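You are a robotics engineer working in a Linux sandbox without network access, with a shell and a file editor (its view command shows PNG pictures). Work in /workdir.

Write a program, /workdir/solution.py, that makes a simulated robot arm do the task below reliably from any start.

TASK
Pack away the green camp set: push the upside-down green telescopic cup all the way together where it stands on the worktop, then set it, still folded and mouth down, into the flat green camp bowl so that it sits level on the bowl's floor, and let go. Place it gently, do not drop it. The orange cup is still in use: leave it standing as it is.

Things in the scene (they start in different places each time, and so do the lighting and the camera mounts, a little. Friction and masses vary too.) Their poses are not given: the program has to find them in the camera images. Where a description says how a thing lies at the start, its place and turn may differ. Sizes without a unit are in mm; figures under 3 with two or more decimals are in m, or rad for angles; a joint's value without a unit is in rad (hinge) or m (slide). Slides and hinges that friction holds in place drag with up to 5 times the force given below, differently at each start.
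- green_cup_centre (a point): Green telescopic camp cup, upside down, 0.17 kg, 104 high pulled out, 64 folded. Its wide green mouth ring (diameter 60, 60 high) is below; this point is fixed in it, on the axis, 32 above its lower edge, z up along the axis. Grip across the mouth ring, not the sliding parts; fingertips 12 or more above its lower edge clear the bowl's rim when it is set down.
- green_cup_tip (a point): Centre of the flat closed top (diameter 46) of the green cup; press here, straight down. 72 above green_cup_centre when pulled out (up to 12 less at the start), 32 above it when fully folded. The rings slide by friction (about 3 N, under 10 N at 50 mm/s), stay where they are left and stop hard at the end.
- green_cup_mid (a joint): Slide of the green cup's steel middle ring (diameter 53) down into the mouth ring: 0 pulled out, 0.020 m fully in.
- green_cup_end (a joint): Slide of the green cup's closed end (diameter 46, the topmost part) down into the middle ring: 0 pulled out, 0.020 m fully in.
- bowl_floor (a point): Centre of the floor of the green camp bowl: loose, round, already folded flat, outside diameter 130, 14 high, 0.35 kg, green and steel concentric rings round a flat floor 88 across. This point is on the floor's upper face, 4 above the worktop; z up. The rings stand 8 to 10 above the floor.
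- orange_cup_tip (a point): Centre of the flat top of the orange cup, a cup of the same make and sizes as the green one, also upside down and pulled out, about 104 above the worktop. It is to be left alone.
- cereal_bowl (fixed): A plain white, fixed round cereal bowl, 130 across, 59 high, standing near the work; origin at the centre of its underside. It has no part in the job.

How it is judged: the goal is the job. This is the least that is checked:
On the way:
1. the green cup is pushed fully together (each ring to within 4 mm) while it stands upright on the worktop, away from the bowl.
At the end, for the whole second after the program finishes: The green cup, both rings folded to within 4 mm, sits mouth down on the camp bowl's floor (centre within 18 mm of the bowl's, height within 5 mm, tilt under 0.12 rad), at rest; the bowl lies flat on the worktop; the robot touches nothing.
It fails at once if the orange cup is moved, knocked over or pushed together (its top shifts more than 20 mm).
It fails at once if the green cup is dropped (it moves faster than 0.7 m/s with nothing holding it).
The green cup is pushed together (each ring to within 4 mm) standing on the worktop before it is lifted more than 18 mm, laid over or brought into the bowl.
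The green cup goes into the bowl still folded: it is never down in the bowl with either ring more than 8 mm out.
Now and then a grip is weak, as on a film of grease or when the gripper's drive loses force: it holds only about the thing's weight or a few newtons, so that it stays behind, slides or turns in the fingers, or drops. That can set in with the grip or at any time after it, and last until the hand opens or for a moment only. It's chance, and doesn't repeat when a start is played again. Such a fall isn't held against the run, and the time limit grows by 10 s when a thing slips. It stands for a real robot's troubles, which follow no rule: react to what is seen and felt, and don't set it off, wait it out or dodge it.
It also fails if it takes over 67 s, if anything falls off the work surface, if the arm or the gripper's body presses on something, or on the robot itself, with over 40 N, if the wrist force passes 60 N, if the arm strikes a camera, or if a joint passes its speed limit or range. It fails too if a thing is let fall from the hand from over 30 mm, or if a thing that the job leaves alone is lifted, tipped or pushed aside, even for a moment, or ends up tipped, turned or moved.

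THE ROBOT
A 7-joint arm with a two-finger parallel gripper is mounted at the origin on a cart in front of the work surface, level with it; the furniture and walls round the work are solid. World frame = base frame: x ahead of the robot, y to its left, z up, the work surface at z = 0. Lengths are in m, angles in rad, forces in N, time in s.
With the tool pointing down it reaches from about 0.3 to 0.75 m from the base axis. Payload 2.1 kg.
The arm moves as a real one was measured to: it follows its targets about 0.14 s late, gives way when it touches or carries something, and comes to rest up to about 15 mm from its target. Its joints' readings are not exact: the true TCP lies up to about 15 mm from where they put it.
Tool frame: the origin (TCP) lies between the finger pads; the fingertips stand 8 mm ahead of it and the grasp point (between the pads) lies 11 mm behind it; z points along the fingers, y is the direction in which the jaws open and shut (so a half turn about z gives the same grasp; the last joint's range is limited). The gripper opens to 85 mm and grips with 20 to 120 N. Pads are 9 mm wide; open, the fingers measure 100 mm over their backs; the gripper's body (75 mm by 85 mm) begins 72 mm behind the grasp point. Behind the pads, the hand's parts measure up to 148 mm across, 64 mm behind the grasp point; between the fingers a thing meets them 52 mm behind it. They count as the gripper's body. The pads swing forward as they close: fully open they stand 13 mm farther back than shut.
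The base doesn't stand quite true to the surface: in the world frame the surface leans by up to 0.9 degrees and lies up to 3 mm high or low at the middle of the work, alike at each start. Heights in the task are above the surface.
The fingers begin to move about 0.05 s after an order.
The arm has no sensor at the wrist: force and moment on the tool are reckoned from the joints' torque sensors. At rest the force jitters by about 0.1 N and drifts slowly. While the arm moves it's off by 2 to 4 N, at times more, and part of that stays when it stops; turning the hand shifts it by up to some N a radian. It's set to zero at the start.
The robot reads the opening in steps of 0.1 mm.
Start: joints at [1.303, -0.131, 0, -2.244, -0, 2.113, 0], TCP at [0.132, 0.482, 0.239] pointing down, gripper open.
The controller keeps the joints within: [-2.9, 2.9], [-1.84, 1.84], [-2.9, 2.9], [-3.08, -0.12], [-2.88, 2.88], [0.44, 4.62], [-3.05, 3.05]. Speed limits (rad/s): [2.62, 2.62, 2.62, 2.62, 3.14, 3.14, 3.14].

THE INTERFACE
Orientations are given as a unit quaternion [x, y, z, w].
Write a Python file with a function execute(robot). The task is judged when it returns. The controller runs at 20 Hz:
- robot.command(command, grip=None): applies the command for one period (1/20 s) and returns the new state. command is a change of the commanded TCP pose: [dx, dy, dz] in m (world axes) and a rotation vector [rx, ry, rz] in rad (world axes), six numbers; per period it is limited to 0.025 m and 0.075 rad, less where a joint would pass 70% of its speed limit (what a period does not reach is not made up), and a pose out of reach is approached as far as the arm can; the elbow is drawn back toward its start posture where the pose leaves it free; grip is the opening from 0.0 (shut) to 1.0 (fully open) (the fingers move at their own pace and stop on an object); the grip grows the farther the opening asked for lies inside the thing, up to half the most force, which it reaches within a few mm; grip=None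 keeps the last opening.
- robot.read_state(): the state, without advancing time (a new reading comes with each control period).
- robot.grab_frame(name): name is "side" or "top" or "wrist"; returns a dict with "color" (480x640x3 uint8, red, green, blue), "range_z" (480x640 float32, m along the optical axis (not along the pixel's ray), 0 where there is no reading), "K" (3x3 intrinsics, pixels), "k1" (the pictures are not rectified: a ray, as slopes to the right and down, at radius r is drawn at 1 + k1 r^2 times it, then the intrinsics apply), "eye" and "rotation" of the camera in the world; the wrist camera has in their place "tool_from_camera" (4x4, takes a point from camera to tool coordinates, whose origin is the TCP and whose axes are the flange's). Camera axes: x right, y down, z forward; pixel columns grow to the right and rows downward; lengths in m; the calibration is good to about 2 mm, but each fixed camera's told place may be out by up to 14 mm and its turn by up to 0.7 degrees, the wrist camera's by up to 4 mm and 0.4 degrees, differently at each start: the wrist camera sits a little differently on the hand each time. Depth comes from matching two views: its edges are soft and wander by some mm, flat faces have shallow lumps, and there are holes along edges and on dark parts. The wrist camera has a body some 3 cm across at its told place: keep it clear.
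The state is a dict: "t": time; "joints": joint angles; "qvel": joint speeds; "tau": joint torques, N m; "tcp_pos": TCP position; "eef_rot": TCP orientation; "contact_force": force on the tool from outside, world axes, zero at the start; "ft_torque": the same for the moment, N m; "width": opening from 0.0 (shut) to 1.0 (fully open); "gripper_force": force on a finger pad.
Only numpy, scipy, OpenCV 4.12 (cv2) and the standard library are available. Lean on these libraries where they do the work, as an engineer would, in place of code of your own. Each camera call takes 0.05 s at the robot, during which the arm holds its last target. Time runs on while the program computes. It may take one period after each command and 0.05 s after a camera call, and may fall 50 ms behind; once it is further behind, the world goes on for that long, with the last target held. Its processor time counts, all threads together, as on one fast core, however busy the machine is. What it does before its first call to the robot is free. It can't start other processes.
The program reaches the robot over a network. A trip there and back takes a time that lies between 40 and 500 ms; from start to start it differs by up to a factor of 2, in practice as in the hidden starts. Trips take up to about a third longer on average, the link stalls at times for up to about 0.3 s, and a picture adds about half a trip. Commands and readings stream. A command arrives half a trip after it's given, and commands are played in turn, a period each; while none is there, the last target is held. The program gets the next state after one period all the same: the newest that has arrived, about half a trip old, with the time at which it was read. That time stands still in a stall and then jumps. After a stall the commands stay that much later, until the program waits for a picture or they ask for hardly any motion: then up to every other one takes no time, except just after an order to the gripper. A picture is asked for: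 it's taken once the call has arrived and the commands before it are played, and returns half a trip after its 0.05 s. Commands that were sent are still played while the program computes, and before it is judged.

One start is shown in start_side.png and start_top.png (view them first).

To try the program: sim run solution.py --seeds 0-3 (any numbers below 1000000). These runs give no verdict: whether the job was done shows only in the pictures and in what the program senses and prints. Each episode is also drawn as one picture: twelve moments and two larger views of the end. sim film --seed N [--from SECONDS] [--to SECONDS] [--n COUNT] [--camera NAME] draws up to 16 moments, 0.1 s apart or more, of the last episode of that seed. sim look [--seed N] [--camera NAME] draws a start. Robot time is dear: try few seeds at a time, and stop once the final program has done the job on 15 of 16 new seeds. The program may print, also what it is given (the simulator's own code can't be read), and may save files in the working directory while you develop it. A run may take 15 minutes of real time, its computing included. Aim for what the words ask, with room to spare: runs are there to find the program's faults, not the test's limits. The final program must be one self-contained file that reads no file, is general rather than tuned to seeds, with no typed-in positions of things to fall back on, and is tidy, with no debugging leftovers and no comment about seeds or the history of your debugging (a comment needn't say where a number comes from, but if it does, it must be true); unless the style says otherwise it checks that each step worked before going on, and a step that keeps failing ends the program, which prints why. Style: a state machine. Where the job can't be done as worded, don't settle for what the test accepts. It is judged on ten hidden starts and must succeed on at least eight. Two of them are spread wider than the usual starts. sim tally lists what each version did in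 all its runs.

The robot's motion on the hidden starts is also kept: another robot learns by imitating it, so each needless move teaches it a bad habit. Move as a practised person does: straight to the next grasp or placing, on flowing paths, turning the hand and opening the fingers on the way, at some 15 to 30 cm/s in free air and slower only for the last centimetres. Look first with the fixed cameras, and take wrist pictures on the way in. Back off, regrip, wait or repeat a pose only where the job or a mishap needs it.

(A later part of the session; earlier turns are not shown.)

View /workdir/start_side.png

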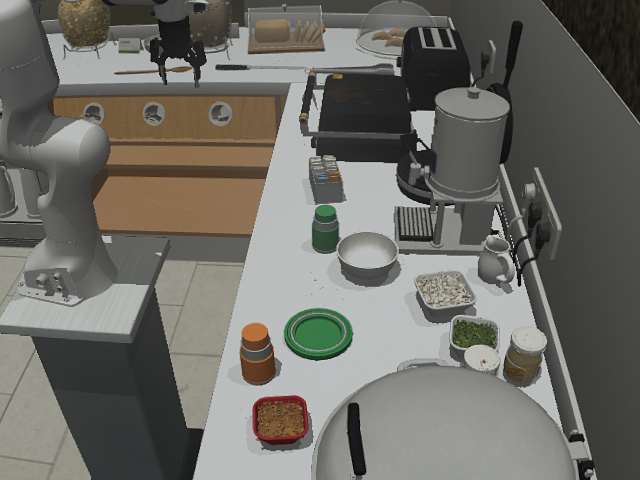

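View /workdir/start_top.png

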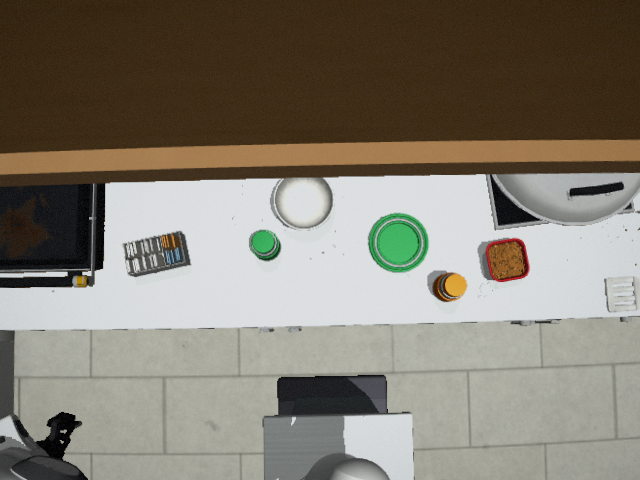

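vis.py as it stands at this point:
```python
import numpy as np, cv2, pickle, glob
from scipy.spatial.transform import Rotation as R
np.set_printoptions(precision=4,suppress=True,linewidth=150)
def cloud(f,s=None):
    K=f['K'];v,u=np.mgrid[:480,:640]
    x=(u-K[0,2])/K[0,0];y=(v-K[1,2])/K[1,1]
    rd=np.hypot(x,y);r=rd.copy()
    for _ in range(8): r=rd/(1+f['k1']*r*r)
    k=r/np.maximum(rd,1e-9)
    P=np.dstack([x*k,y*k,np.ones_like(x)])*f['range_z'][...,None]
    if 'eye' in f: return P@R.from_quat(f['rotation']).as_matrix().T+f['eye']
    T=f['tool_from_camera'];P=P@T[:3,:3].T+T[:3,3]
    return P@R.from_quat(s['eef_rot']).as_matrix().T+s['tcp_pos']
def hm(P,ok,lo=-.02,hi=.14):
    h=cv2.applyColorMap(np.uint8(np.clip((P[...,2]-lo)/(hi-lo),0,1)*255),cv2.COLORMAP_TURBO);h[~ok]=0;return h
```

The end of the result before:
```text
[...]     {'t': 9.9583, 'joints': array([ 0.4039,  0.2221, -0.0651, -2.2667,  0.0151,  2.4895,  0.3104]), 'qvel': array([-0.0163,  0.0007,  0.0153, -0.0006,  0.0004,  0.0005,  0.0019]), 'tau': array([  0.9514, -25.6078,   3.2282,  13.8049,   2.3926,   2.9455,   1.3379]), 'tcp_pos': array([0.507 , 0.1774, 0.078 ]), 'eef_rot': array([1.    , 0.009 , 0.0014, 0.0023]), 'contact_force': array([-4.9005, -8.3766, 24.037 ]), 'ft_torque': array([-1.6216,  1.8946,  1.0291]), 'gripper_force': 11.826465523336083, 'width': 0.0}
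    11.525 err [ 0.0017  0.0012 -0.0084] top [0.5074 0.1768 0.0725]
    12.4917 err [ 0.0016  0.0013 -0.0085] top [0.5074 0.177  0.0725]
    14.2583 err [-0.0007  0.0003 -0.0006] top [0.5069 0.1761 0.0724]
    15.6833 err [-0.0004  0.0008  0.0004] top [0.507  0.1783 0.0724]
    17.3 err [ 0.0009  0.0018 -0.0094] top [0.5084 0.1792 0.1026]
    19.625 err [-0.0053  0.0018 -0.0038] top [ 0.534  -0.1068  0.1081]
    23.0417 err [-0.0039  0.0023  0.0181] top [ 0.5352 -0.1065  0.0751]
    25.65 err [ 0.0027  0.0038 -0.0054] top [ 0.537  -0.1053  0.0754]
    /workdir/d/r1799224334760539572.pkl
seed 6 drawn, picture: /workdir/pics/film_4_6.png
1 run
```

View /workdir/pics/film_4_6.png

```bash
cd /workdir; python3 -c "import matplotlib" ; python3 -c "
from vis import *
log,fr=pickle.load(open(sorted(glob.glob('d/r*'))[-1],'rb'))
I=[f['color'][...,::-1] for n,f,s,k in fr if n=='wrist']
I+=[I[0]*0]*(12-len(I))
cv2.imwrite('m.png',np.vstack([np.hstack(I[i:i+3]) for i in range(0,12,3)]))
p=np.array([0.1329, 0.4822, 0.2393]);ks={k:s for n,f,s,k in fr}
for i,(c,g,s) in enumerate(log):
    p=p+c[:3]
    if i in ks: print('PIC',ks[i]['t'],ks[i]['tcp_pos']*1000)
    if i%2==0: print(i,'%.2f'%s['t'],(p*1000).round(1),(s['tcp_pos']*1000).round(1),s['contact_force'].round(1),'%.1f %.1f'%(s['width']*85,s['gripper_force']),((R.from_quat(s['eef_rot'])*R.from_euler('x',np.pi)).as_rotvec()*57.3).round(1))
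"
```

View /workdir/m.png

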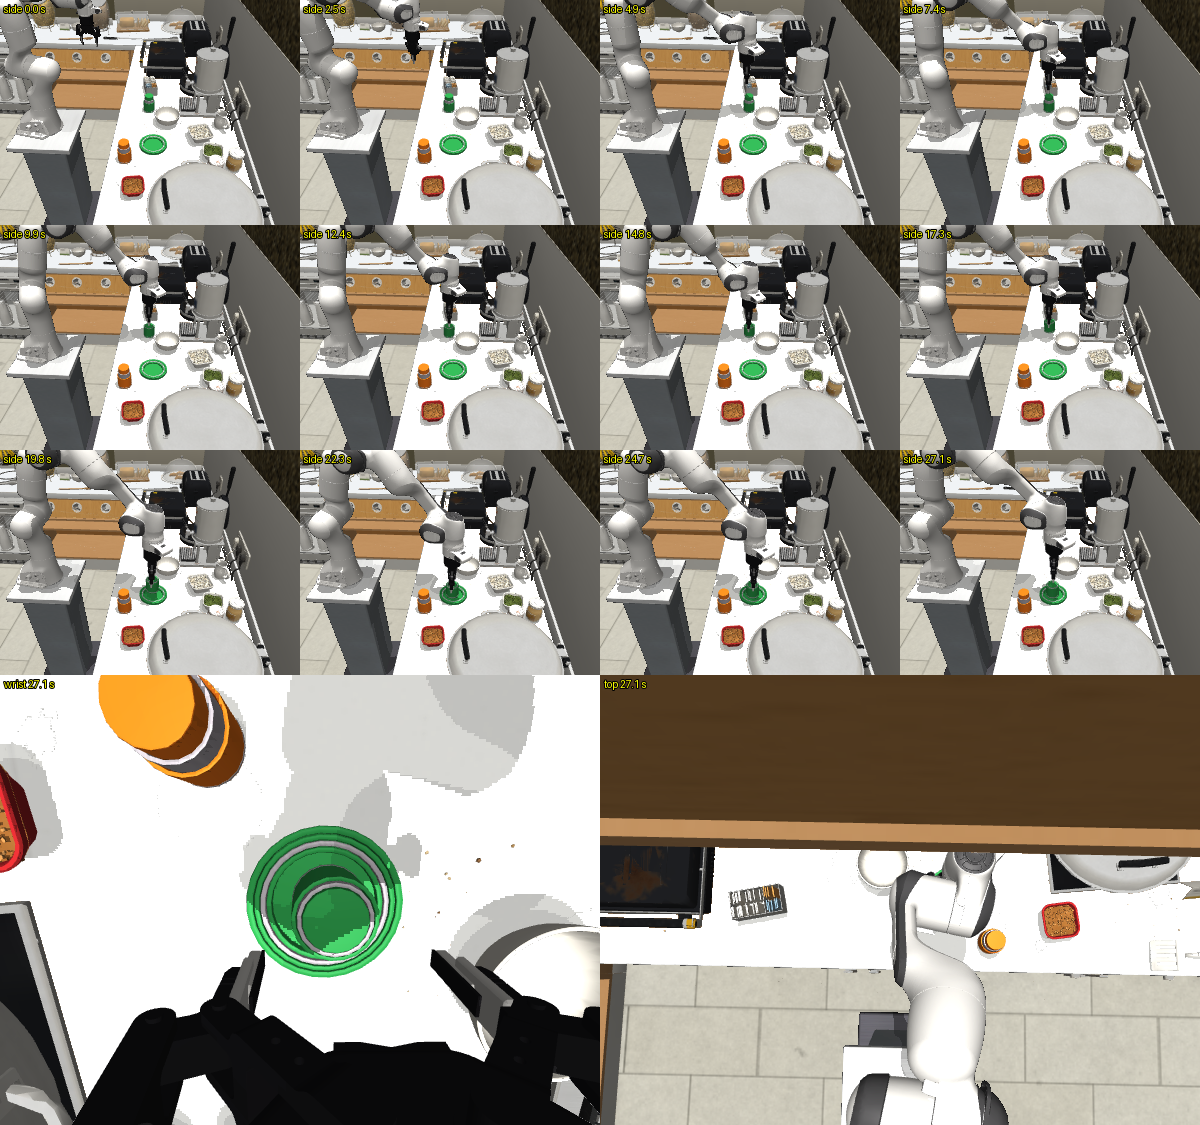

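```text
PIC 0.6583 [132.9318 482.1746 239.3029]
0 0.72 [133.2 481.9 239.2] [132.9 482.2 239.3] [0.2 0.1 0.2] 85.0 0.0 [ 0.   0.  74.6]
2 0.81 [135.9 479.6 238.7] [132.9 482.2 239.3] [0.2 0.1 0.2] 85.0 0.0 [ 0.   0.  74.6]
4 0.92 [141.1 475.2 237.7] [132.9 482.2 239.3] [0.2 0.2 0.2] 85.0 0.0 [ 0.   0.  74.6]
6 0.95 [148.7 468.7 236.3] [132.9 482.2 239.3] [0.1 0.1 0.1] 84.5 0.0 [ 0.   0.  74.6]
8 0.95 [158.3 460.5 234.5] [132.9 482.2 239.3] [0.1 0.1 0.1] 84.5 0.0 [ 0.   0.  74.6]
10 1.20 [169.8 450.7 232.3] [136.  480.8 238.7] [-2.6 -0.9  3.4] 48.1 0.0 [ 0.   0.1 74.2]
12 1.32 [183.  439.4 229.8] [137.9 479.7 238.2] [-2.6  1.3  0.3] 30.6 0.0 [-0.   0.2 74. ]
14 1.41 [197.7 426.8 227. ] [138.9 478.9 237.7] [-3.   0.9  1.4] 16.9 0.0 [-0.   0.2 73.8]
16 1.51 [213.7 413.1 224. ] [142.5 476.3 236. ] [-3.2  0.8  2. ] 1.9 0.0 [-0.1  0.5 73.1]
18 1.61 [230.9 398.5 220.8] [150.2 471.2 233. ] [-2.8  1.4 -0.2] 0.0 0.0 [-0.3  0.8 71.7]
20 1.72 [248.9 383.1 217.4] [162.4 463.5 229. ] [-2.4  1.7 -0.4] 0.0 0.0 [-0.4  1.1 69.4]
22 1.80 [267.6 367.1 213.8] [173.5 455.7 226.1] [-1.6  0.5  1.6] 0.0 0.0 [-0.3  1.3 67.4]
24 1.91 [286.8 350.6 210.2] [189.1 443.6 222.9] [-1.7  0.6  0.7] 0.0 0.0 [-0.2  1.4 64.3]
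26 2.00 [306.4 334.  206.5] [203.5 431.7 220.6] [-1.4 -0.6 -0.3] 0.0 0.0 [-0.1  1.5 61.5]
28 2.08 [326.  317.2 202.8] [216.  421.1 218.7] [-2.3 -1.   0.3] 0.0 0.0 [-0.1  1.5 59.1]
30 2.21 [345.5 300.5 199.1] [239.5 400.6 214.9] [-0.6  1.  -0.5] 0.0 0.0 [-0.1  1.4 54.4]
32 2.32 [364.7 284.1 195.5] [259.5 383.  211.4] [-0.2 -1.4  0.9] 0.0 0.0 [-0.1  1.4 50.4]
34 2.42 [383.5 268.1 191.9] [278.6 366.2 207.9] [-1.1 -0.8 -0.3] 0.0 0.0 [-0.   1.3 46.6]
36 2.50 [401.5 252.7 188.5] [294.7 351.8 204.9] [ 2.2 -1.3  0.8] 0.0 0.0 [ 0.   1.3 43.3]
38 2.59 [418.6 238.  185.3] [312.1 335.7 202.2] [-1.2  0.3 -0.4] 0.0 0.0 [ 0.1  1.2 39.7]
40 2.70 [434.6 224.3 182.2] [332.1 316.2 200. ] [ 0.5 -1.5  1.6] 0.0 0.0 [ 0.3  1.  35.4]
42 2.80 [449.4 211.7 179.5] [349.7 298.4 198.8] [ 0.7 -2.  -0.4] 0.0 0.0 [ 0.6  0.8 31.4]
44 2.92 [462.6 200.5 177. ] [369.5 278.  196.5] [ 1.2 -3.   1.6] 0.0 0.0 [ 0.8  0.6 27. ]
46 3.00 [474.1 190.6 174.8] [382.7 263.5 193.2] [ 1.  -1.7  0.3] 0.0 0.0 [ 0.9  0.5 23.9]
48 3.11 [483.7 182.4 173. ] [399.6 245.4 188.5] [ 2.  -2.8  1.4] 0.0 0.0 [ 0.8  0.3 20. ]
50 3.19 [491.2 176.  171.6] [412.7 232.5 185.4] [ 1.1 -3.4 -0.3] 0.0 0.0 [ 0.7  0.2 17.3]
52 3.32 [496.4 171.5 170.6] [432.2 214.7 181.7] [ 0.9 -3.  -1.1] 0.0 0.0 [ 0.2  0.  13.4]
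54 3.39 [499.1 169.2 170.1] [443.1 205.1 179.7] [ 1.8 -2.  -0.7] 0.0 0.0 [-0.  -0.  11.3]
PIC 4.0167 [493.739  163.6296 168.6541]
56 4.07 [499.4 168.9 170. ] [494.2 163.6 168.5] [ 1.7 -4.8  1.5] 0.0 0.0 [-0.6  0.1  1.4]
58 4.17 [499.4 168.9 170. ] [494.3 164.4 168.5] [ 1.5 -6.   0.2] 0.0 0.0 [-0.6  0.   1.3]
60 4.28 [499.4 168.9 170. ] [494.2 165.2 168.5] [ 1.5 -5.6  0.5] 0.0 0.0 [-0.6  0.   1.3]
62 4.38 [499.4 168.9 170. ] [494.  165.6 168.5] [ 2. -6. -0.] 0.0 0.0 [-0.6  0.   1.3]
PIC 4.8167 [494.0739 165.5776 168.4797]
64 4.89 [499.5 169.1 169.6] [494.1 165.5 168.5] [ 1.1 -6.7 -0.4] 0.0 0.0 [-0.6  0.   1.2]
66 5.00 [500.1 170.  166.4] [494.1 165.5 168.5] [ 0.8 -6.9 -0.3] 0.0 0.0 [-0.5  0.   1.2]
68 5.08 [501.2 171.5 161.1] [494.1 165.6 168.5] [ 0.8 -6.9 -0.5] 0.0 0.0 [-0.6  0.1  1.2]
70 5.20 [502.5 173.4 154.4] [494.  165.7 168.4] [ 0.8 -7.1 -0.1] 0.0 0.0 [-0.5  0.1  1.3]
72 5.28 [504.  175.5 147.2] [494. 166. 168.] [ 0.8 -6.9  0.3] 0.0 0.0 [-0.6  0.1  1.3]
74 5.39 [505.3 177.4 140.5] [494.6 166.9 166. ] [-0.1 -4.6  2.1] 0.0 0.0 [-0.5  0.   1.3]
76 5.50 [506.4 178.9 135.1] [495.8 168.5 161.6] [ 0.5 -6.4  3.8] 0.0 0.0 [-0.5 -0.1  1.3]
78 5.58 [507.  179.8 132. ] [496.9 170.1 156.3] [ 2.6 -7.4  1.1] 0.0 0.0 [-0.5 -0.1  1.3]
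80 5.68 [507.1 180.  131.5] [498.  172.1 148.7] [ 2.2 -6.2  1.6] 0.0 0.0 [-0.5 -0.1  1.3]
82 5.80 [507.1 180.  131.5] [499.1 174.2 139.6] [ 0.7 -6.1  1.5] 0.0 0.0 [-0.6 -0.   1.3]
84 5.90 [507.1 180.  131.5] [499.7 175.3 133.3] [ 2.6 -4.8  0.4] 0.0 0.0 [-0.7  0.1  1.3]
86 6.00 [507.1 180.  131.5] [500.3 175.9 129.7] [ 0.6 -4.5 -0.6] 0.0 0.0 [-0.8  0.2  1.3]
PIC 6.4333 [502.3159 176.5716 129.9163]
88 6.47 [507.1 180.  131.5] [502.3 176.6 129.9] [ 1.  -4.8  0.3] 0.0 0.0 [-0.6  0.1  1.2]
90 6.61 [507.1 179.9 130.9] [502.3 176.6 129.9] [ 1.2 -4.7  0.1] 0.0 0.0 [-0.6  0.1  1.2]
92 6.70 [507.1 179.9 129.8] [502.3 176.7 129.9] [ 1.3 -5.  -0.2] 0.0 0.0 [-0.6  0.1  1.2]
94 6.81 [507.1 179.8 128.3] [502.2 176.8 129.9] [ 1.6 -4.3 -0.2] 0.0 0.0 [-0.6  0.1  1.2]
96 6.87 [507.1 179.7 126.3] [502.2 176.9 129.9] [ 1.6 -4.3 -0.4] 0.0 0.0 [-0.6  0.1  1.2]
98 7.00 [507.1 179.7 123.9] [502.1 177.  129.8] [ 1.5 -4.6 -0.1] 0.0 0.0 [-0.6  0.1  1.2]
100 7.10 [507.1 179.5 121.1] [502.1 177.  129.5] [ 0.7 -5.1  0.5] 0.0 0.0 [-0.5  0.1  1.2]
102 7.14 [507.1 179.4 118. ] [502.2 177.  129.2] [ 0.8 -5.7  0.7] 0.0 0.0 [-0.5  0.1  1.2]
104 7.28 [507.1 179.3 114.6] [502.6 177.1 127.2] [ 2.4 -5.7  2.2] 0.0 0.0 [-0.5  0.1  1.2]
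106 7.38 [507.1 179.2 111. ] [503.1 177.1 124.9] [ 2.3 -6.7  2.2] 0.0 0.0 [-0.5  0.1  1.2]
108 7.45 [507.1 179.  107.2] [503.4 177.1 123. ] [ 1.7 -5.5  0.9] 0.0 0.0 [-0.5  0.1  1.2]
110 7.59 [507.1 178.8 103.1] [504.1 177.2 118.6] [ 2.1 -5.6  2.1] 0.0 0.0 [-0.6  0.1  1.2]
112 7.70 [507.1 178.7  99. ] [504.6 177.1 115. ] [ 2.1 -2.9  3.2] 0.0 0.0 [-0.6  0.2  1.2]
114 7.79 [507.1 178.5  94.7] [505.1 177.1 112. ] [ 1.9 -5.6  1.8] 0.0 0.0 [-0.6  0.2  1.2]
116 7.90 [507.1 178.3  90.4] [505.5 177.3 109.3] [ 0.3 -5.6  5.5] -0.0 1.7 [-0.6  0.2  1.2]
118 7.98 [507.1 178.2  86.1] [505.7 177.3 108.1] [ 0.2 -5.1  6.1] -0.0 1.7 [-0.6  0.2  1.2]
120 8.10 [507.1 178.   81.8] [505.9 177.3 105.8] [-0.9 -5.7  7.1] -0.0 1.8 [-0.6  0.1  1.1]
122 8.21 [507.1 177.8  77.5] [505.9 177.3 102.3] [ 0.6 -5.3  6.3] -0.0 1.9 [-0.6  0.1  1.1]
124 8.28 [507.1 177.7  73.4] [505.8 177.2  99.3] [-0.  -4.4  5.6] -0.0 1.9 [-0.6  0.1  1.2]
126 8.39 [507.1 177.5  69.4] [506.  177.3  94.9] [-1.1 -5.7  8.5] -0.0 3.6 [-0.6  0.1  1.2]
128 8.50 [507.1 177.4  65.5] [506.  177.2  92.3] [-0.7 -5.5  9.2] -0.0 3.5 [-0.6  0.1  1.2]
130 8.58 [507.1 177.2  61.9] [506.  177.2  90.3] [-0.9 -5.3 10.6] -0.0 3.6 [-0.6  0.1  1.2]
132 8.71 [507.1 177.1  58.5] [506.  177.2  86.5] [-0.3 -5.3 10.4] -0.0 3.6 [-0.6 -0.   1.2]
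134 8.79 [507.1 177.   55.4] [506.1 177.2  83.4] [-2.  -5.7  9.1] -0.0 3.7 [-0.6 -0.   1.2]
136 8.91 [507.1 176.9  52.7] [506.1 177.1  78.8] [-1.  -5.9  8.6] -0.0 3.7 [-0.6 -0.   1.2]
138 9.00 [507.1 176.8  50.2] [506.7 177.5  78.2] [-2.  -4.3 16.1] -0.0 7.5 [-0.5 -0.1  1.2]
140 9.06 [507.1 176.7  48.3] [506.8 177.3  78.2] [-1.8 -3.9 15.5] -0.0 7.0 [-0.5 -0.1  1.1]
142 9.20 [507.1 176.6  46.7] [506.8 177.4  78.2] [-3.2 -5.8 16.9] -0.0 8.4 [-0.5 -0.2  1.1]
144 9.31 [507.1 176.6  45.6] [506.9 177.4  78.1] [-3.3 -7.2 19.4] 0.0 9.4 [-0.4 -0.2  1.1]
146 9.38 [507.1 176.6  45.1] [506.9 177.4  78.1] [-3.6 -8.1 20.1] 0.0 9.9 [-0.4 -0.2  1.1]
148 9.51 [507.1 176.6  45. ] [507.  177.4  78.1] [-4.  -8.7 21.7] 0.0 10.7 [-0.4 -0.2  1.1]
150 9.61 [507.1 176.6  45. ] [507.  177.4  78. ] [-3.9 -8.7 23.1] 0.0 11.1 [-0.3 -0.2  1.1]
152 9.71 [507.1 176.6  45. ] [507.  177.4  78. ] [-4.3 -8.5 23.4] 0.0 11.4 [-0.3 -0.2  1.1]
154 9.78 [507.1 176.6  45. ] [507.  177.4  78. ] [-4.2 -8.7 23.6] 0.0 11.5 [-0.3 -0.2  1.1]
156 9.84 [507.1 176.6  45. ] [507.  177.5  78. ] [-4.3 -8.7 23.8] 0.0 11.6 [-0.3 -0.2  1. ]
158 10.01 [507.1 176.6  46. ] [507.  177.4  78. ] [-4.8 -8.  24.1] 0.0 11.9 [-0.2 -0.2  1. ]
160 10.11 [507.1 176.6  52.8] [507.  177.4  78. ] [-5.1 -7.6 24.8] 0.0 12.1 [-0.2 -0.2  1. ]
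162 10.18 [507.1 176.6  63.8] [507.1 177.4  78. ] [-5.1 -7.7 25.5] 0.0 12.2 [-0.2 -0.1  1. ]
164 10.29 [507.1 176.6  76.2] [507.  177.4  78. ] [-5.1 -8.  25.6] 0.0 12.3 [-0.2 -0.1  1. ]
166 10.39 [507.1 176.6  87.2] [507.1 177.4  78. ] [-5.4 -8.2 23.2] 0.0 11.1 [-0.2 -0.1  1. ]
168 10.48 [507.1 176.6  94. ] [507.2 177.4  78.2] [-4.3 -7.4 18.4] 0.0 8.6 [-0.2 -0.2  1. ]
170 10.59 [507.1 176.6  95. ] [506.9 177.3  78.4] [-2.2 -6.8 10.2] -0.0 4.4 [-0.2 -0.1  1. ]
172 10.71 [507.1 176.6  95. ] [506.7 177.1  78.7] [-0.6 -5.7  3.7] -0.0 0.7 [-0.2 -0.1  1. ]
174 10.80 [507.1 176.6  95. ] [507.1 177.1  79. ] [ 0.4 -4.9  1.2] 0.0 0.0 [-0.2 -0.1  0.9]
176 10.86 [507.1 176.6  95. ] [507.5 177.1  79.9] [ 0.3 -5.2  1.3] 0.0 0.0 [-0.2 -0.1  0.9]
178 11.00 [507.1 176.6  95. ] [508.6 177.3  83.7] [ 1.8 -5.5 -0.4] 10.9 0.0 [-0.1 -0.1  0.9]
PIC 11.525 [508.8572 177.744   86.5541]
180 11.54 [507.1 176.6  95. ] [508.9 177.7  86.6] [ 2.9 -6.3 -0.2] 84.9 0.0 [ 0.  -0.1  0.9]
182 11.67 [507.1 176.6  95. ] [508.9 177.7  86.6] [ 3.1 -6.5 -0.1] 85.0 0.0 [ 0.  -0.1  0.9]
184 11.78 [507.1 176.6  95. ] [508.8 177.7  86.5] [ 3.1 -6.3 -0. ] 85.0 0.0 [ 0.  -0.1  0.9]
186 11.86 [507.1 176.6  95. ] [508.8 177.8  86.6] [ 2.9 -6.5 -0.2] 85.0 0.0 [ 0.  -0.1  0.9]
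188 11.97 [507.1 176.6  95. ] [508.8 177.8  86.5] [ 2.5 -6.2 -0.3] 85.0 0.0 [ 0.  -0.1  0.9]
PIC 12.4917 [508.7775 177.887   86.5249]
190 12.53 [507.1 176.6  94.7] [508.8 177.9  86.5] [ 2.1 -7.1  0.5] 85.0 0.0 [ 0.1 -0.1  0.9]
192 12.57 [507.1 176.5  92.2] [508.8 177.9  86.5] [ 2.1 -7.   0.4] 85.0 0.0 [ 0.1 -0.1  0.9]
194 12.74 [506.9 176.4  87.8] [508.8 177.9  86.5] [ 2.3 -7.2  0.1] 85.0 0.0 [ 0.1 -0.1  0.9]
196 12.84 [506.8 176.3  82. ] [508.8 177.9  86.5] [ 2.2 -7.  -0.2] 85.0 0.0 [ 0.1 -0.1  0.9]
198 12.93 [506.6 176.2  75.4] [508.8 178.   86.5] [ 2.3 -6.7  0. ] 85.0 0.0 [ 0.1 -0.1  0.9]
200 13.03 [506.4 176.1  68.5] [508.7 178.   86.5] [ 2.3 -6.8 -0.2] 85.0 0.0 [ 0.1 -0.1  0.9]
202 13.13 [506.2 176.   61.9] [508.5 177.9  86.3] [ 2.6 -6.6  0. ] 85.0 0.0 [ 0.1 -0.1  0.9]
204 13.23 [506.  175.9  56.1] [507.5 177.5  84.4] [ 4.5 -6.5  3.1] 85.0 0.0 [0.  0.1 0.9]
206 13.33 [505.9 175.8  51.7] [506.7 177.1  79.9] [ 3.2 -5.8  1.9] 85.0 0.0 [-0.   0.2  0.9]
208 13.44 [505.8 175.8  49.3] [506.1 176.7  72.6] [ 2.5 -4.6  1.7] 85.0 0.0 [-0.1  0.2  0.9]
210 13.53 [505.8 175.8  48.9] [505.7 176.4  65.6] [ 2.  -7.8  2.3] 85.0 0.0 [-0.1  0.3  0.9]
212 13.62 [505.8 175.8  48.9] [505.4 176.2  59.1] [ 2.  -6.1  1.9] 85.0 0.0 [-0.2  0.3  0.9]
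214 13.72 [505.8 175.8  48.9] [505.3 176.1  53.3] [ 4.1 -5.4  0.2] 85.0 0.0 [-0.2  0.4  0.9]
216 13.82 [505.8 175.8  48.9] [505.1 176.   49.9] [ 0.5 -5.1  2.6] 85.0 0.0 [-0.2  0.4  0.9]
PIC 14.2583 [505.1068 176.0613  48.3573]
218 14.32 [505.8 175.8  48.9] [505.1 176.1  48.4] [ 2.3 -6.1  0.5] 85.0 0.0 [-0.2  0.4  0.9]
220 14.41 [505.8 175.8  48.9] [505.1 176.1  48.3] [ 2.3 -6.   0.6] 85.0 0.0 [-0.2  0.4  0.9]
222 14.48 [505.8 175.8  48.9] [505.1 176.1  48.4] [ 2.3 -6.1  0.6] 85.0 0.0 [-0.2  0.4  0.9]
224 14.57 [505.8 175.8  48.9] [505.1 176.1  48.4] [ 2.1 -6.1  0.6] 83.6 0.0 [-0.2  0.4  0.9]
226 14.59 [505.8 175.8  48.9] [505.1 176.1  48.4] [ 2.1 -5.9  0.5] 81.5 0.0 [-0.2  0.4  0.9]
228 14.83 [505.8 175.8  48.9] [505.9 176.8  50.5] [ 2.5 -5.8 -0. ] 56.7 67.0 [-0.1  0.3  0.9]
230 14.92 [505.8 175.8  48.9] [505.3 176.6  49.4] [ 2.6 -4.3  3.2] 56.7 67.7 [-0.2  0.4  0.9]
232 15.01 [505.8 175.8  48.9] [505.4 176.6  49.3] [ 2.  -4.4  3.2] 56.7 67.6 [-0.2  0.3  0.9]
234 15.08 [505.8 175.8  48.9] [505.4 176.6  49.3] [ 1.9 -4.5  3.2] 56.7 67.6 [-0.2  0.3  0.9]
236 15.17 [505.8 175.8  48.9] [505.4 176.6  49.3] [ 2.  -4.6  3.2] 56.7 67.6 [-0.2  0.3  0.9]
PIC 15.6833 [505.3848 176.5729  49.307 ]
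238 15.73 [505.8 175.8  49.4] [505.4 176.6  49.3] [ 2.4 -4.2  3.6] 56.7 67.5 [-0.1  0.4  0.9]
240 15.84 [505.8 175.8  52.6] [505.4 176.6  49.3] [ 2.6 -4.2  3.4] 56.7 67.5 [-0.1  0.4  0.9]
242 15.93 [505.8 175.8  58.2] [505.4 176.6  49.3] [ 2.5 -4.3  3.4] 56.7 67.5 [-0.1  0.4  0.9]
244 16.04 [505.8 175.8  65.2] [505.4 176.6  49.3] [ 2.5 -4.4  3.4] 56.7 67.5 [-0.1  0.4  0.9]
246 16.12 [505.8 175.8  72.6] [505.4 176.6  49.3] [ 2.5 -4.4  3.5] 56.7 67.5 [-0.1  0.4  0.9]
248 16.21 [505.8 175.8  79.6] [505.4 176.6  49.4] [ 2.9 -4.2  0.9] 56.7 67.3 [-0.1  0.4  0.9]
250 16.32 [505.8 175.8  85.2] [505.6 176.6  49.7] [ 2.2 -4.5 -0.5] 56.7 67.2 [-0.1  0.3  0.9]
252 16.41 [505.8 175.8  88.5] [505.9 176.7  51. ] [ 3.  -5.1 -2.8] 56.7 67.2 [-0.1  0.3  0.8]
254 16.53 [505.8 175.8  88.9] [506.  176.8  56.7] [ 1.1 -4.9 -2.3] 56.7 67.2 [-0.1  0.3  0.8]
256 16.62 [505.8 175.8  88.9] [506.3 177.1  63.3] [ 4.3 -6.4 -3.6] 56.7 67.2 [-0.   0.3  0.8]
258 16.68 [505.8 175.8  88.9] [506.5 177.2  67.2] [ 1.7 -5.5 -1.6] 56.7 67.2 [0.  0.3 0.8]
260 16.84 [505.8 175.8  88.9] [506.8 177.5  77.2] [ 0.1 -6.5 -2.8] 56.7 67.2 [0.1 0.1 0.8]
PIC 17.3 [506.7383 177.5046  79.5662]
262 17.32 [505.9 174.8  88.9] [506.7 177.5  79.6] [ 2.6 -4.4 -3. ] 56.7 67.2 [0.2 0.1 0.8]
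264 17.44 [506.7 167.8  88.9] [506.7 177.5  79.6] [ 2.7 -4.3 -2.9] 56.7 67.2 [0.2 0.1 0.8]
266 17.56 [508.1 154.6  88.9] [506.7 177.5  79.6] [ 2.6 -4.3 -3.1] 56.7 67.2 [0.2 0.1 0.8]
268 17.63 [510.2 136.3  88.9] [506.8 177.5  79.6] [ 2.3 -3.9 -3.1] 56.7 67.2 [0.2 0.1 0.8]
270 17.77 [512.7 114.   88.9] [507.4 175.3  79.5] [ 1.6 -2.5 -1.3] 56.7 67.2 [0.1 0.1 0.6]
272 17.85 [515.5  88.6  88.9] [508.9 170.6  79.5] [ 1.2 -1.1 -0.6] 56.7 67.2 [0.1 0.1 0.1]
274 17.94 [518.6  61.2  88.9] [511.8 160.5  79.3] [ 1.1 -1.5 -2.9] 56.7 67.2 [ 0.1  0.2 -0.3]
276 18.06 [521.8  32.7  88.9] [516.5 138.5  78.4] [ 1.6 -2.  -0.7] 56.7 67.2 [-0.1  0.3 -0.4]
278 18.17 [524.9   4.3  88.9] [520.7 110.8  77.7] [-3.1  3.3  5.1] 56.7 67.4 [-0.3  0.4 -0.4]
280 18.25 [528.  -23.1  88.9] [514.5  92.9  75.4] [-6.8  2.1 -0.6] 56.7 67.0 [-0.2  1.7 -0.1]
282 18.36 [530.8 -48.5  88.9] [511.5  67.1  73.8] [-4.8 -1.1 -5. ] 56.7 67.0 [-0.3  2.2  0.1]
284 18.44 [533.3 -70.9  88.9] [513.6  41.1  74.3] [-0.1 -3.7 -3. ] 56.7 67.0 [-0.4  2.3  0. ]
286 18.57 [535.4 -89.1  88.9] [521.6  -1.   77.2] [ 1.4 -3.9 -2.2] 56.7 67.1 [-0.6  1.2 -0.3]
288 18.67 [ 536.8 -102.3   88.9] [524.5 -30.   79.9] [ 2.4 -6.3 -1.6] 56.7 67.2 [-0.7  0.8 -0.4]
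290 18.76 [ 537.6 -109.4   88.9] [526.2 -52.6  82.4] [ 1.1 -5.3 -1.3] 56.7 67.2 [-0.8  0.5 -0.4]
292 18.83 [ 537.7 -110.3   88.9] [527.3 -68.6  84.5] [ 0.9 -4.7 -1.7] 56.7 67.2 [-0.9  0.2 -0.3]
294 18.97 [ 537.7 -110.3   88.9] [528.9 -91.8  87. ] [ 1.8 -6.6 -0.6] 56.7 67.2 [-0.9 -0.1 -0.3]
296 19.05 [ 537.7 -110.3   88.9] [ 529.7 -102.3   87.5] [ 2.1 -3.8 -2.3] 56.7 67.2 [-0.9 -0.1 -0.3]
298 19.14 [ 537.7 -110.3   88.9] [ 530.5 -109.7   87.2] [ 1.9 -3.8 -0.4] 56.7 67.2 [-0.9 -0.1 -0.4]
PIC 19.625 [ 532.5177 -108.4917   85.1119]
300 19.66 [ 537.7 -110.3   88.9] [ 532.5 -108.5   85.1] [ 2.5 -7.1 -1.5] 56.7 67.2 [-0.8 -0.  -0. ]
302 19.77 [ 537.7 -110.3   88.3] [ 532.5 -108.9   85.1] [ 2.2 -6.8  0.4] 56.7 67.2 [-0.8 -0.  -0.1]
304 19.88 [ 537.7 -110.3   87.4] [ 532.5 -109.2   85.2] [ 2.1 -6.3  0.4] 56.7 67.2 [-0.8 -0.  -0.1]
306 19.98 [ 537.7 -110.3   86. ] [ 532.5 -109.1   85.2] [ 2.2 -6.   0.7] 56.7 67.2 [-0.8 -0.  -0.1]
308 20.06 [ 537.7 -110.3   84.2] [ 532.5 -108.9   85.1] [ 2.2 -4.6 -0.2] 56.7 67.2 [-0.8 -0.  -0.1]
310 20.15 [ 537.7 -110.3   82.1] [ 532.5 -108.7   85. ] [ 2.4 -4.1  0.3] 56.7 67.2 [-0.7 -0.  -0.1]
312 20.15 [ 537.7 -110.3   79.7] [ 532.5 -108.7   85. ] [ 2.4 -4.1  0.3] 56.7 67.2 [-0.7 -0.  -0.1]
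314 20.37 [ 537.7 -110.3   77. ] [ 531.8 -108.2   83.2] [ 1.3 -6.  -0.9] 56.7 67.1 [-0.6  0.1 -0.1]
316 20.48 [ 537.7 -110.3   74.2] [ 531.1 -108.1   81.8] [ 1.2 -5.5  0.4] 56.7 67.2 [-0.5  0.3 -0.1]
318 20.56 [ 537.7 -110.3   71.1] [ 530.8 -108.    81. ] [ 1.5 -8.   2. ] 56.7 67.2 [-0.5  0.4 -0.1]
320 20.64 [ 537.7 -110.3   68. ] [ 530.4 -107.8   80.1] [ 2.2 -7.   0.2] 56.7 67.2 [-0.5  0.5 -0.1]
322 20.77 [ 537.7 -110.3   64.7] [ 529.8 -107.5   77.9] [ 2.4 -5.4  0.4] 56.7 67.2 [-0.4  0.6 -0.1]
324 20.88 [ 537.7 -110.3   61.4] [ 529.9 -107.4   75.3] [ 2.1 -5.9 -0.4] 56.7 67.2 [-0.4  0.6 -0.1]
326 20.98 [ 537.7 -110.3   58.1] [ 530.1 -107.4   72.7] [ 0.1 -5.4 -0.5] 56.7 67.2 [-0.4  0.6 -0.1]
328 21.04 [ 537.7 -110.3   54.9] [ 530.2 -107.5   70.6] [ 1.8 -7.6 -0.9] 56.7 67.2 [-0.4  0.6 -0.1]
330 21.18 [ 537.7 -110.3   51.7] [ 530.4 -107.5   65.9] [ 1.3 -5.  -1. ] 56.7 67.2 [-0.3  0.6 -0.1]
332 21.28 [ 537.7 -110.3   48.7] [ 530.5 -107.5   62.6] [ 2.4 -5.5  1.6] 56.7 67.1 [-0.3  0.6 -0.1]
334 21.37 [ 537.7 -110.3   45.8] [ 530.6 -107.5   59.9] [ 3.  -5.3  0.8] 56.7 67.2 [-0.3  0.6 -0.1]
336 21.45 [ 537.7 -110.3   43.1] [ 530.7 -107.5   57.2] [-0.3 -5.   0.7] 56.7 67.2 [-0.3  0.6 -0.1]
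338 21.58 [ 537.7 -110.3   40.7] [ 530.8 -107.5   52.9] [ 3.  -4.3  0.9] 56.7 67.2 [-0.3  0.6 -0.1]
340 21.68 [ 537.7 -110.3   38.6] [ 531.4 -107.5   52.1] [ 1.6 -5.   7. ] 56.7 67.8 [-0.3  0.5 -0.1]
342 21.77 [ 537.7 -110.3   36.9] [ 531.6 -107.6   52.1] [ 1.3 -5.6  5.8] 56.7 67.6 [-0.3  0.5 -0.1]
344 21.87 [ 537.7 -110.3   35.5] [ 531.8 -107.6   52.1] [ 0.8 -5.   6.5] 56.7 67.8 [-0.3  0.5 -0.1]
346 21.95 [ 537.7 -110.3   34.5] [ 532.  -107.7   52. ] [-0.1 -4.5  7.5] 56.7 67.9 [-0.2  0.4 -0.1]
348 22.06 [ 537.7 -110.3   34. ] [ 532.3 -107.7   52. ] [-1.4 -3.7  8.4] 56.7 68.0 [-0.2  0.3 -0.1]
350 22.12 [ 537.7 -110.3   33.9] [ 532.5 -107.7   52. ] [-2.2 -3.1  9.6] 56.7 68.1 [-0.2  0.3 -0.2]
352 22.27 [ 537.7 -110.3   33.9] [ 533.  -107.8   52. ] [-2.7 -3.8 11.7] 56.7 68.2 [-0.2  0.2 -0.2]
354 22.38 [ 537.7 -110.3   33.9] [ 533.2 -107.8   52. ] [-3.3 -4.1 11.8] 56.7 68.2 [-0.1  0.1 -0.2]
356 22.48 [ 537.7 -110.3   33.9] [ 533.4 -107.9   52. ] [-3.8 -4.4 11.3] 56.7 68.3 [-0.1  0.1 -0.2]
PIC 23.0417 [ 533.8622 -108.0058   52.0216]
358 23.07 [ 537.7 -110.3   33.9] [ 533.9 -108.    52. ] [-3.8 -4.1 11.2] 56.7 68.3 [ 0.  -0.  -0.3]
360 23.18 [ 537.7 -110.3   33.9] [ 533.9 -108.    52. ] [-3.8 -4.1 11.3] 56.7 68.3 [ 0.  -0.  -0.3]
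362 23.29 [ 537.7 -110.3   33.9] [ 533.9 -108.    52. ] [-3.8 -4.3 11.3] 56.7 68.3 [ 0.  -0.  -0.3]
364 23.38 [ 537.7 -110.3   33.9] [ 533.9 -108.    51.7] [ 0.3 -4.1  2.1] 59.1 10.2 [ 0.  -0.  -0.3]
366 23.48 [ 537.7 -110.3   33.9] [ 533.8 -107.4   45.9] [ 0.7 -5.8  2. ] 73.7 0.0 [-0.   0.  -0.2]
368 23.57 [ 537.7 -110.3   33.9] [ 533.  -106.9   39.6] [ 1.3 -4.1  2.8] 84.6 0.0 [-0.   0.2 -0.2]
370 23.69 [ 537.7 -110.3   33.9] [ 531.9 -106.4   33.3] [ 2.  -7.   0.9] 85.0 0.0 [ 0.   0.4 -0.1]
372 23.78 [ 537.7 -110.3   33.9] [ 531.7 -106.3   32.1] [ 1.7 -5.2  0.7] 85.0 0.0 [ 0.   0.5 -0.1]
374 23.89 [ 537.7 -110.3   36.4] [ 532.1 -106.4   32.3] [ 2.3 -6.2 -1.6] 85.0 0.0 [ 0.1  0.4 -0.1]
376 23.98 [ 537.7 -110.3   43.3] [ 532.6 -106.5   32.6] [ 2.2 -6.6 -1.4] 85.0 0.0 [ 0.1  0.4 -0.1]
378 24.07 [ 537.7 -110.3   53.4] [ 532.9 -106.5   32.8] [ 2.8 -6.8  0.2] 85.0 0.0 [ 0.1  0.4 -0.2]
380 24.15 [ 537.7 -110.3   65.6] [ 533.  -106.5   32.9] [ 2.5 -6.7  0. ] 85.0 0.0 [ 0.1  0.3 -0.2]
382 24.23 [ 537.7 -110.3   78.9] [ 533.4 -106.5   33.1] [ 1.3 -6.5 -0.2] 85.0 0.0 [ 0.1  0.3 -0.2]
384 24.39 [ 537.7 -110.3   92.2] [ 536.8 -107.1   36. ] [ 1.8 -7.   0.1] 85.0 0.0 [ 0.1  0.  -0.2]
386 24.48 [ 537.7 -110.3  104.5] [ 538.5 -107.2   41.1] [ 1.5 -6.6 -2.2] 85.0 0.0 [ 0.1  0.  -0.2]
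388 24.54 [ 537.7 -110.3  114.6] [ 539.4 -107.2   46.4] [ 1.  -5.2 -1.6] 85.0 0.0 [ 0.2  0.1 -0.2]
390 24.69 [ 537.7 -110.3  121.4] [ 541.3 -107.1   65.9] [ 0.4 -5.8 -1. ] 85.0 0.0 [ 0.3  0.  -0.1]
392 24.76 [ 537.7 -110.3  123.9] [ 541.7 -107.    75.9] [ 2.1 -5.9 -2.7] 85.0 0.0 [ 0.4  0.  -0.1]
394 24.88 [ 537.7 -110.3  123.9] [ 541.9 -106.9   93. ] [ 2.7 -6.  -1.7] 85.0 0.0 [ 0.4 -0.1 -0.1]
396 24.98 [ 537.7 -110.3  123.9] [ 541.5 -106.7  106. ] [ 2.3 -4.8 -0.3] 85.0 0.0 [ 0.5 -0.2 -0. ]
398 25.07 [ 537.7 -110.3  123.9] [ 541.1 -106.6  113.7] [ 3.2 -5.4 -0.1] 85.0 0.0 [ 0.5 -0.3  0. ]
400 25.19 [ 537.7 -110.3  123.9] [ 540.8 -106.6  118.3] [ 2.3 -4.5  1.5] 85.0 0.0 [ 0.5 -0.4  0. ]
Traceback (most recent call last):
  File "<string>", line 1, in <module>
    import matplotlib
ModuleNotFoundError: No module named 'matplotlib'
```

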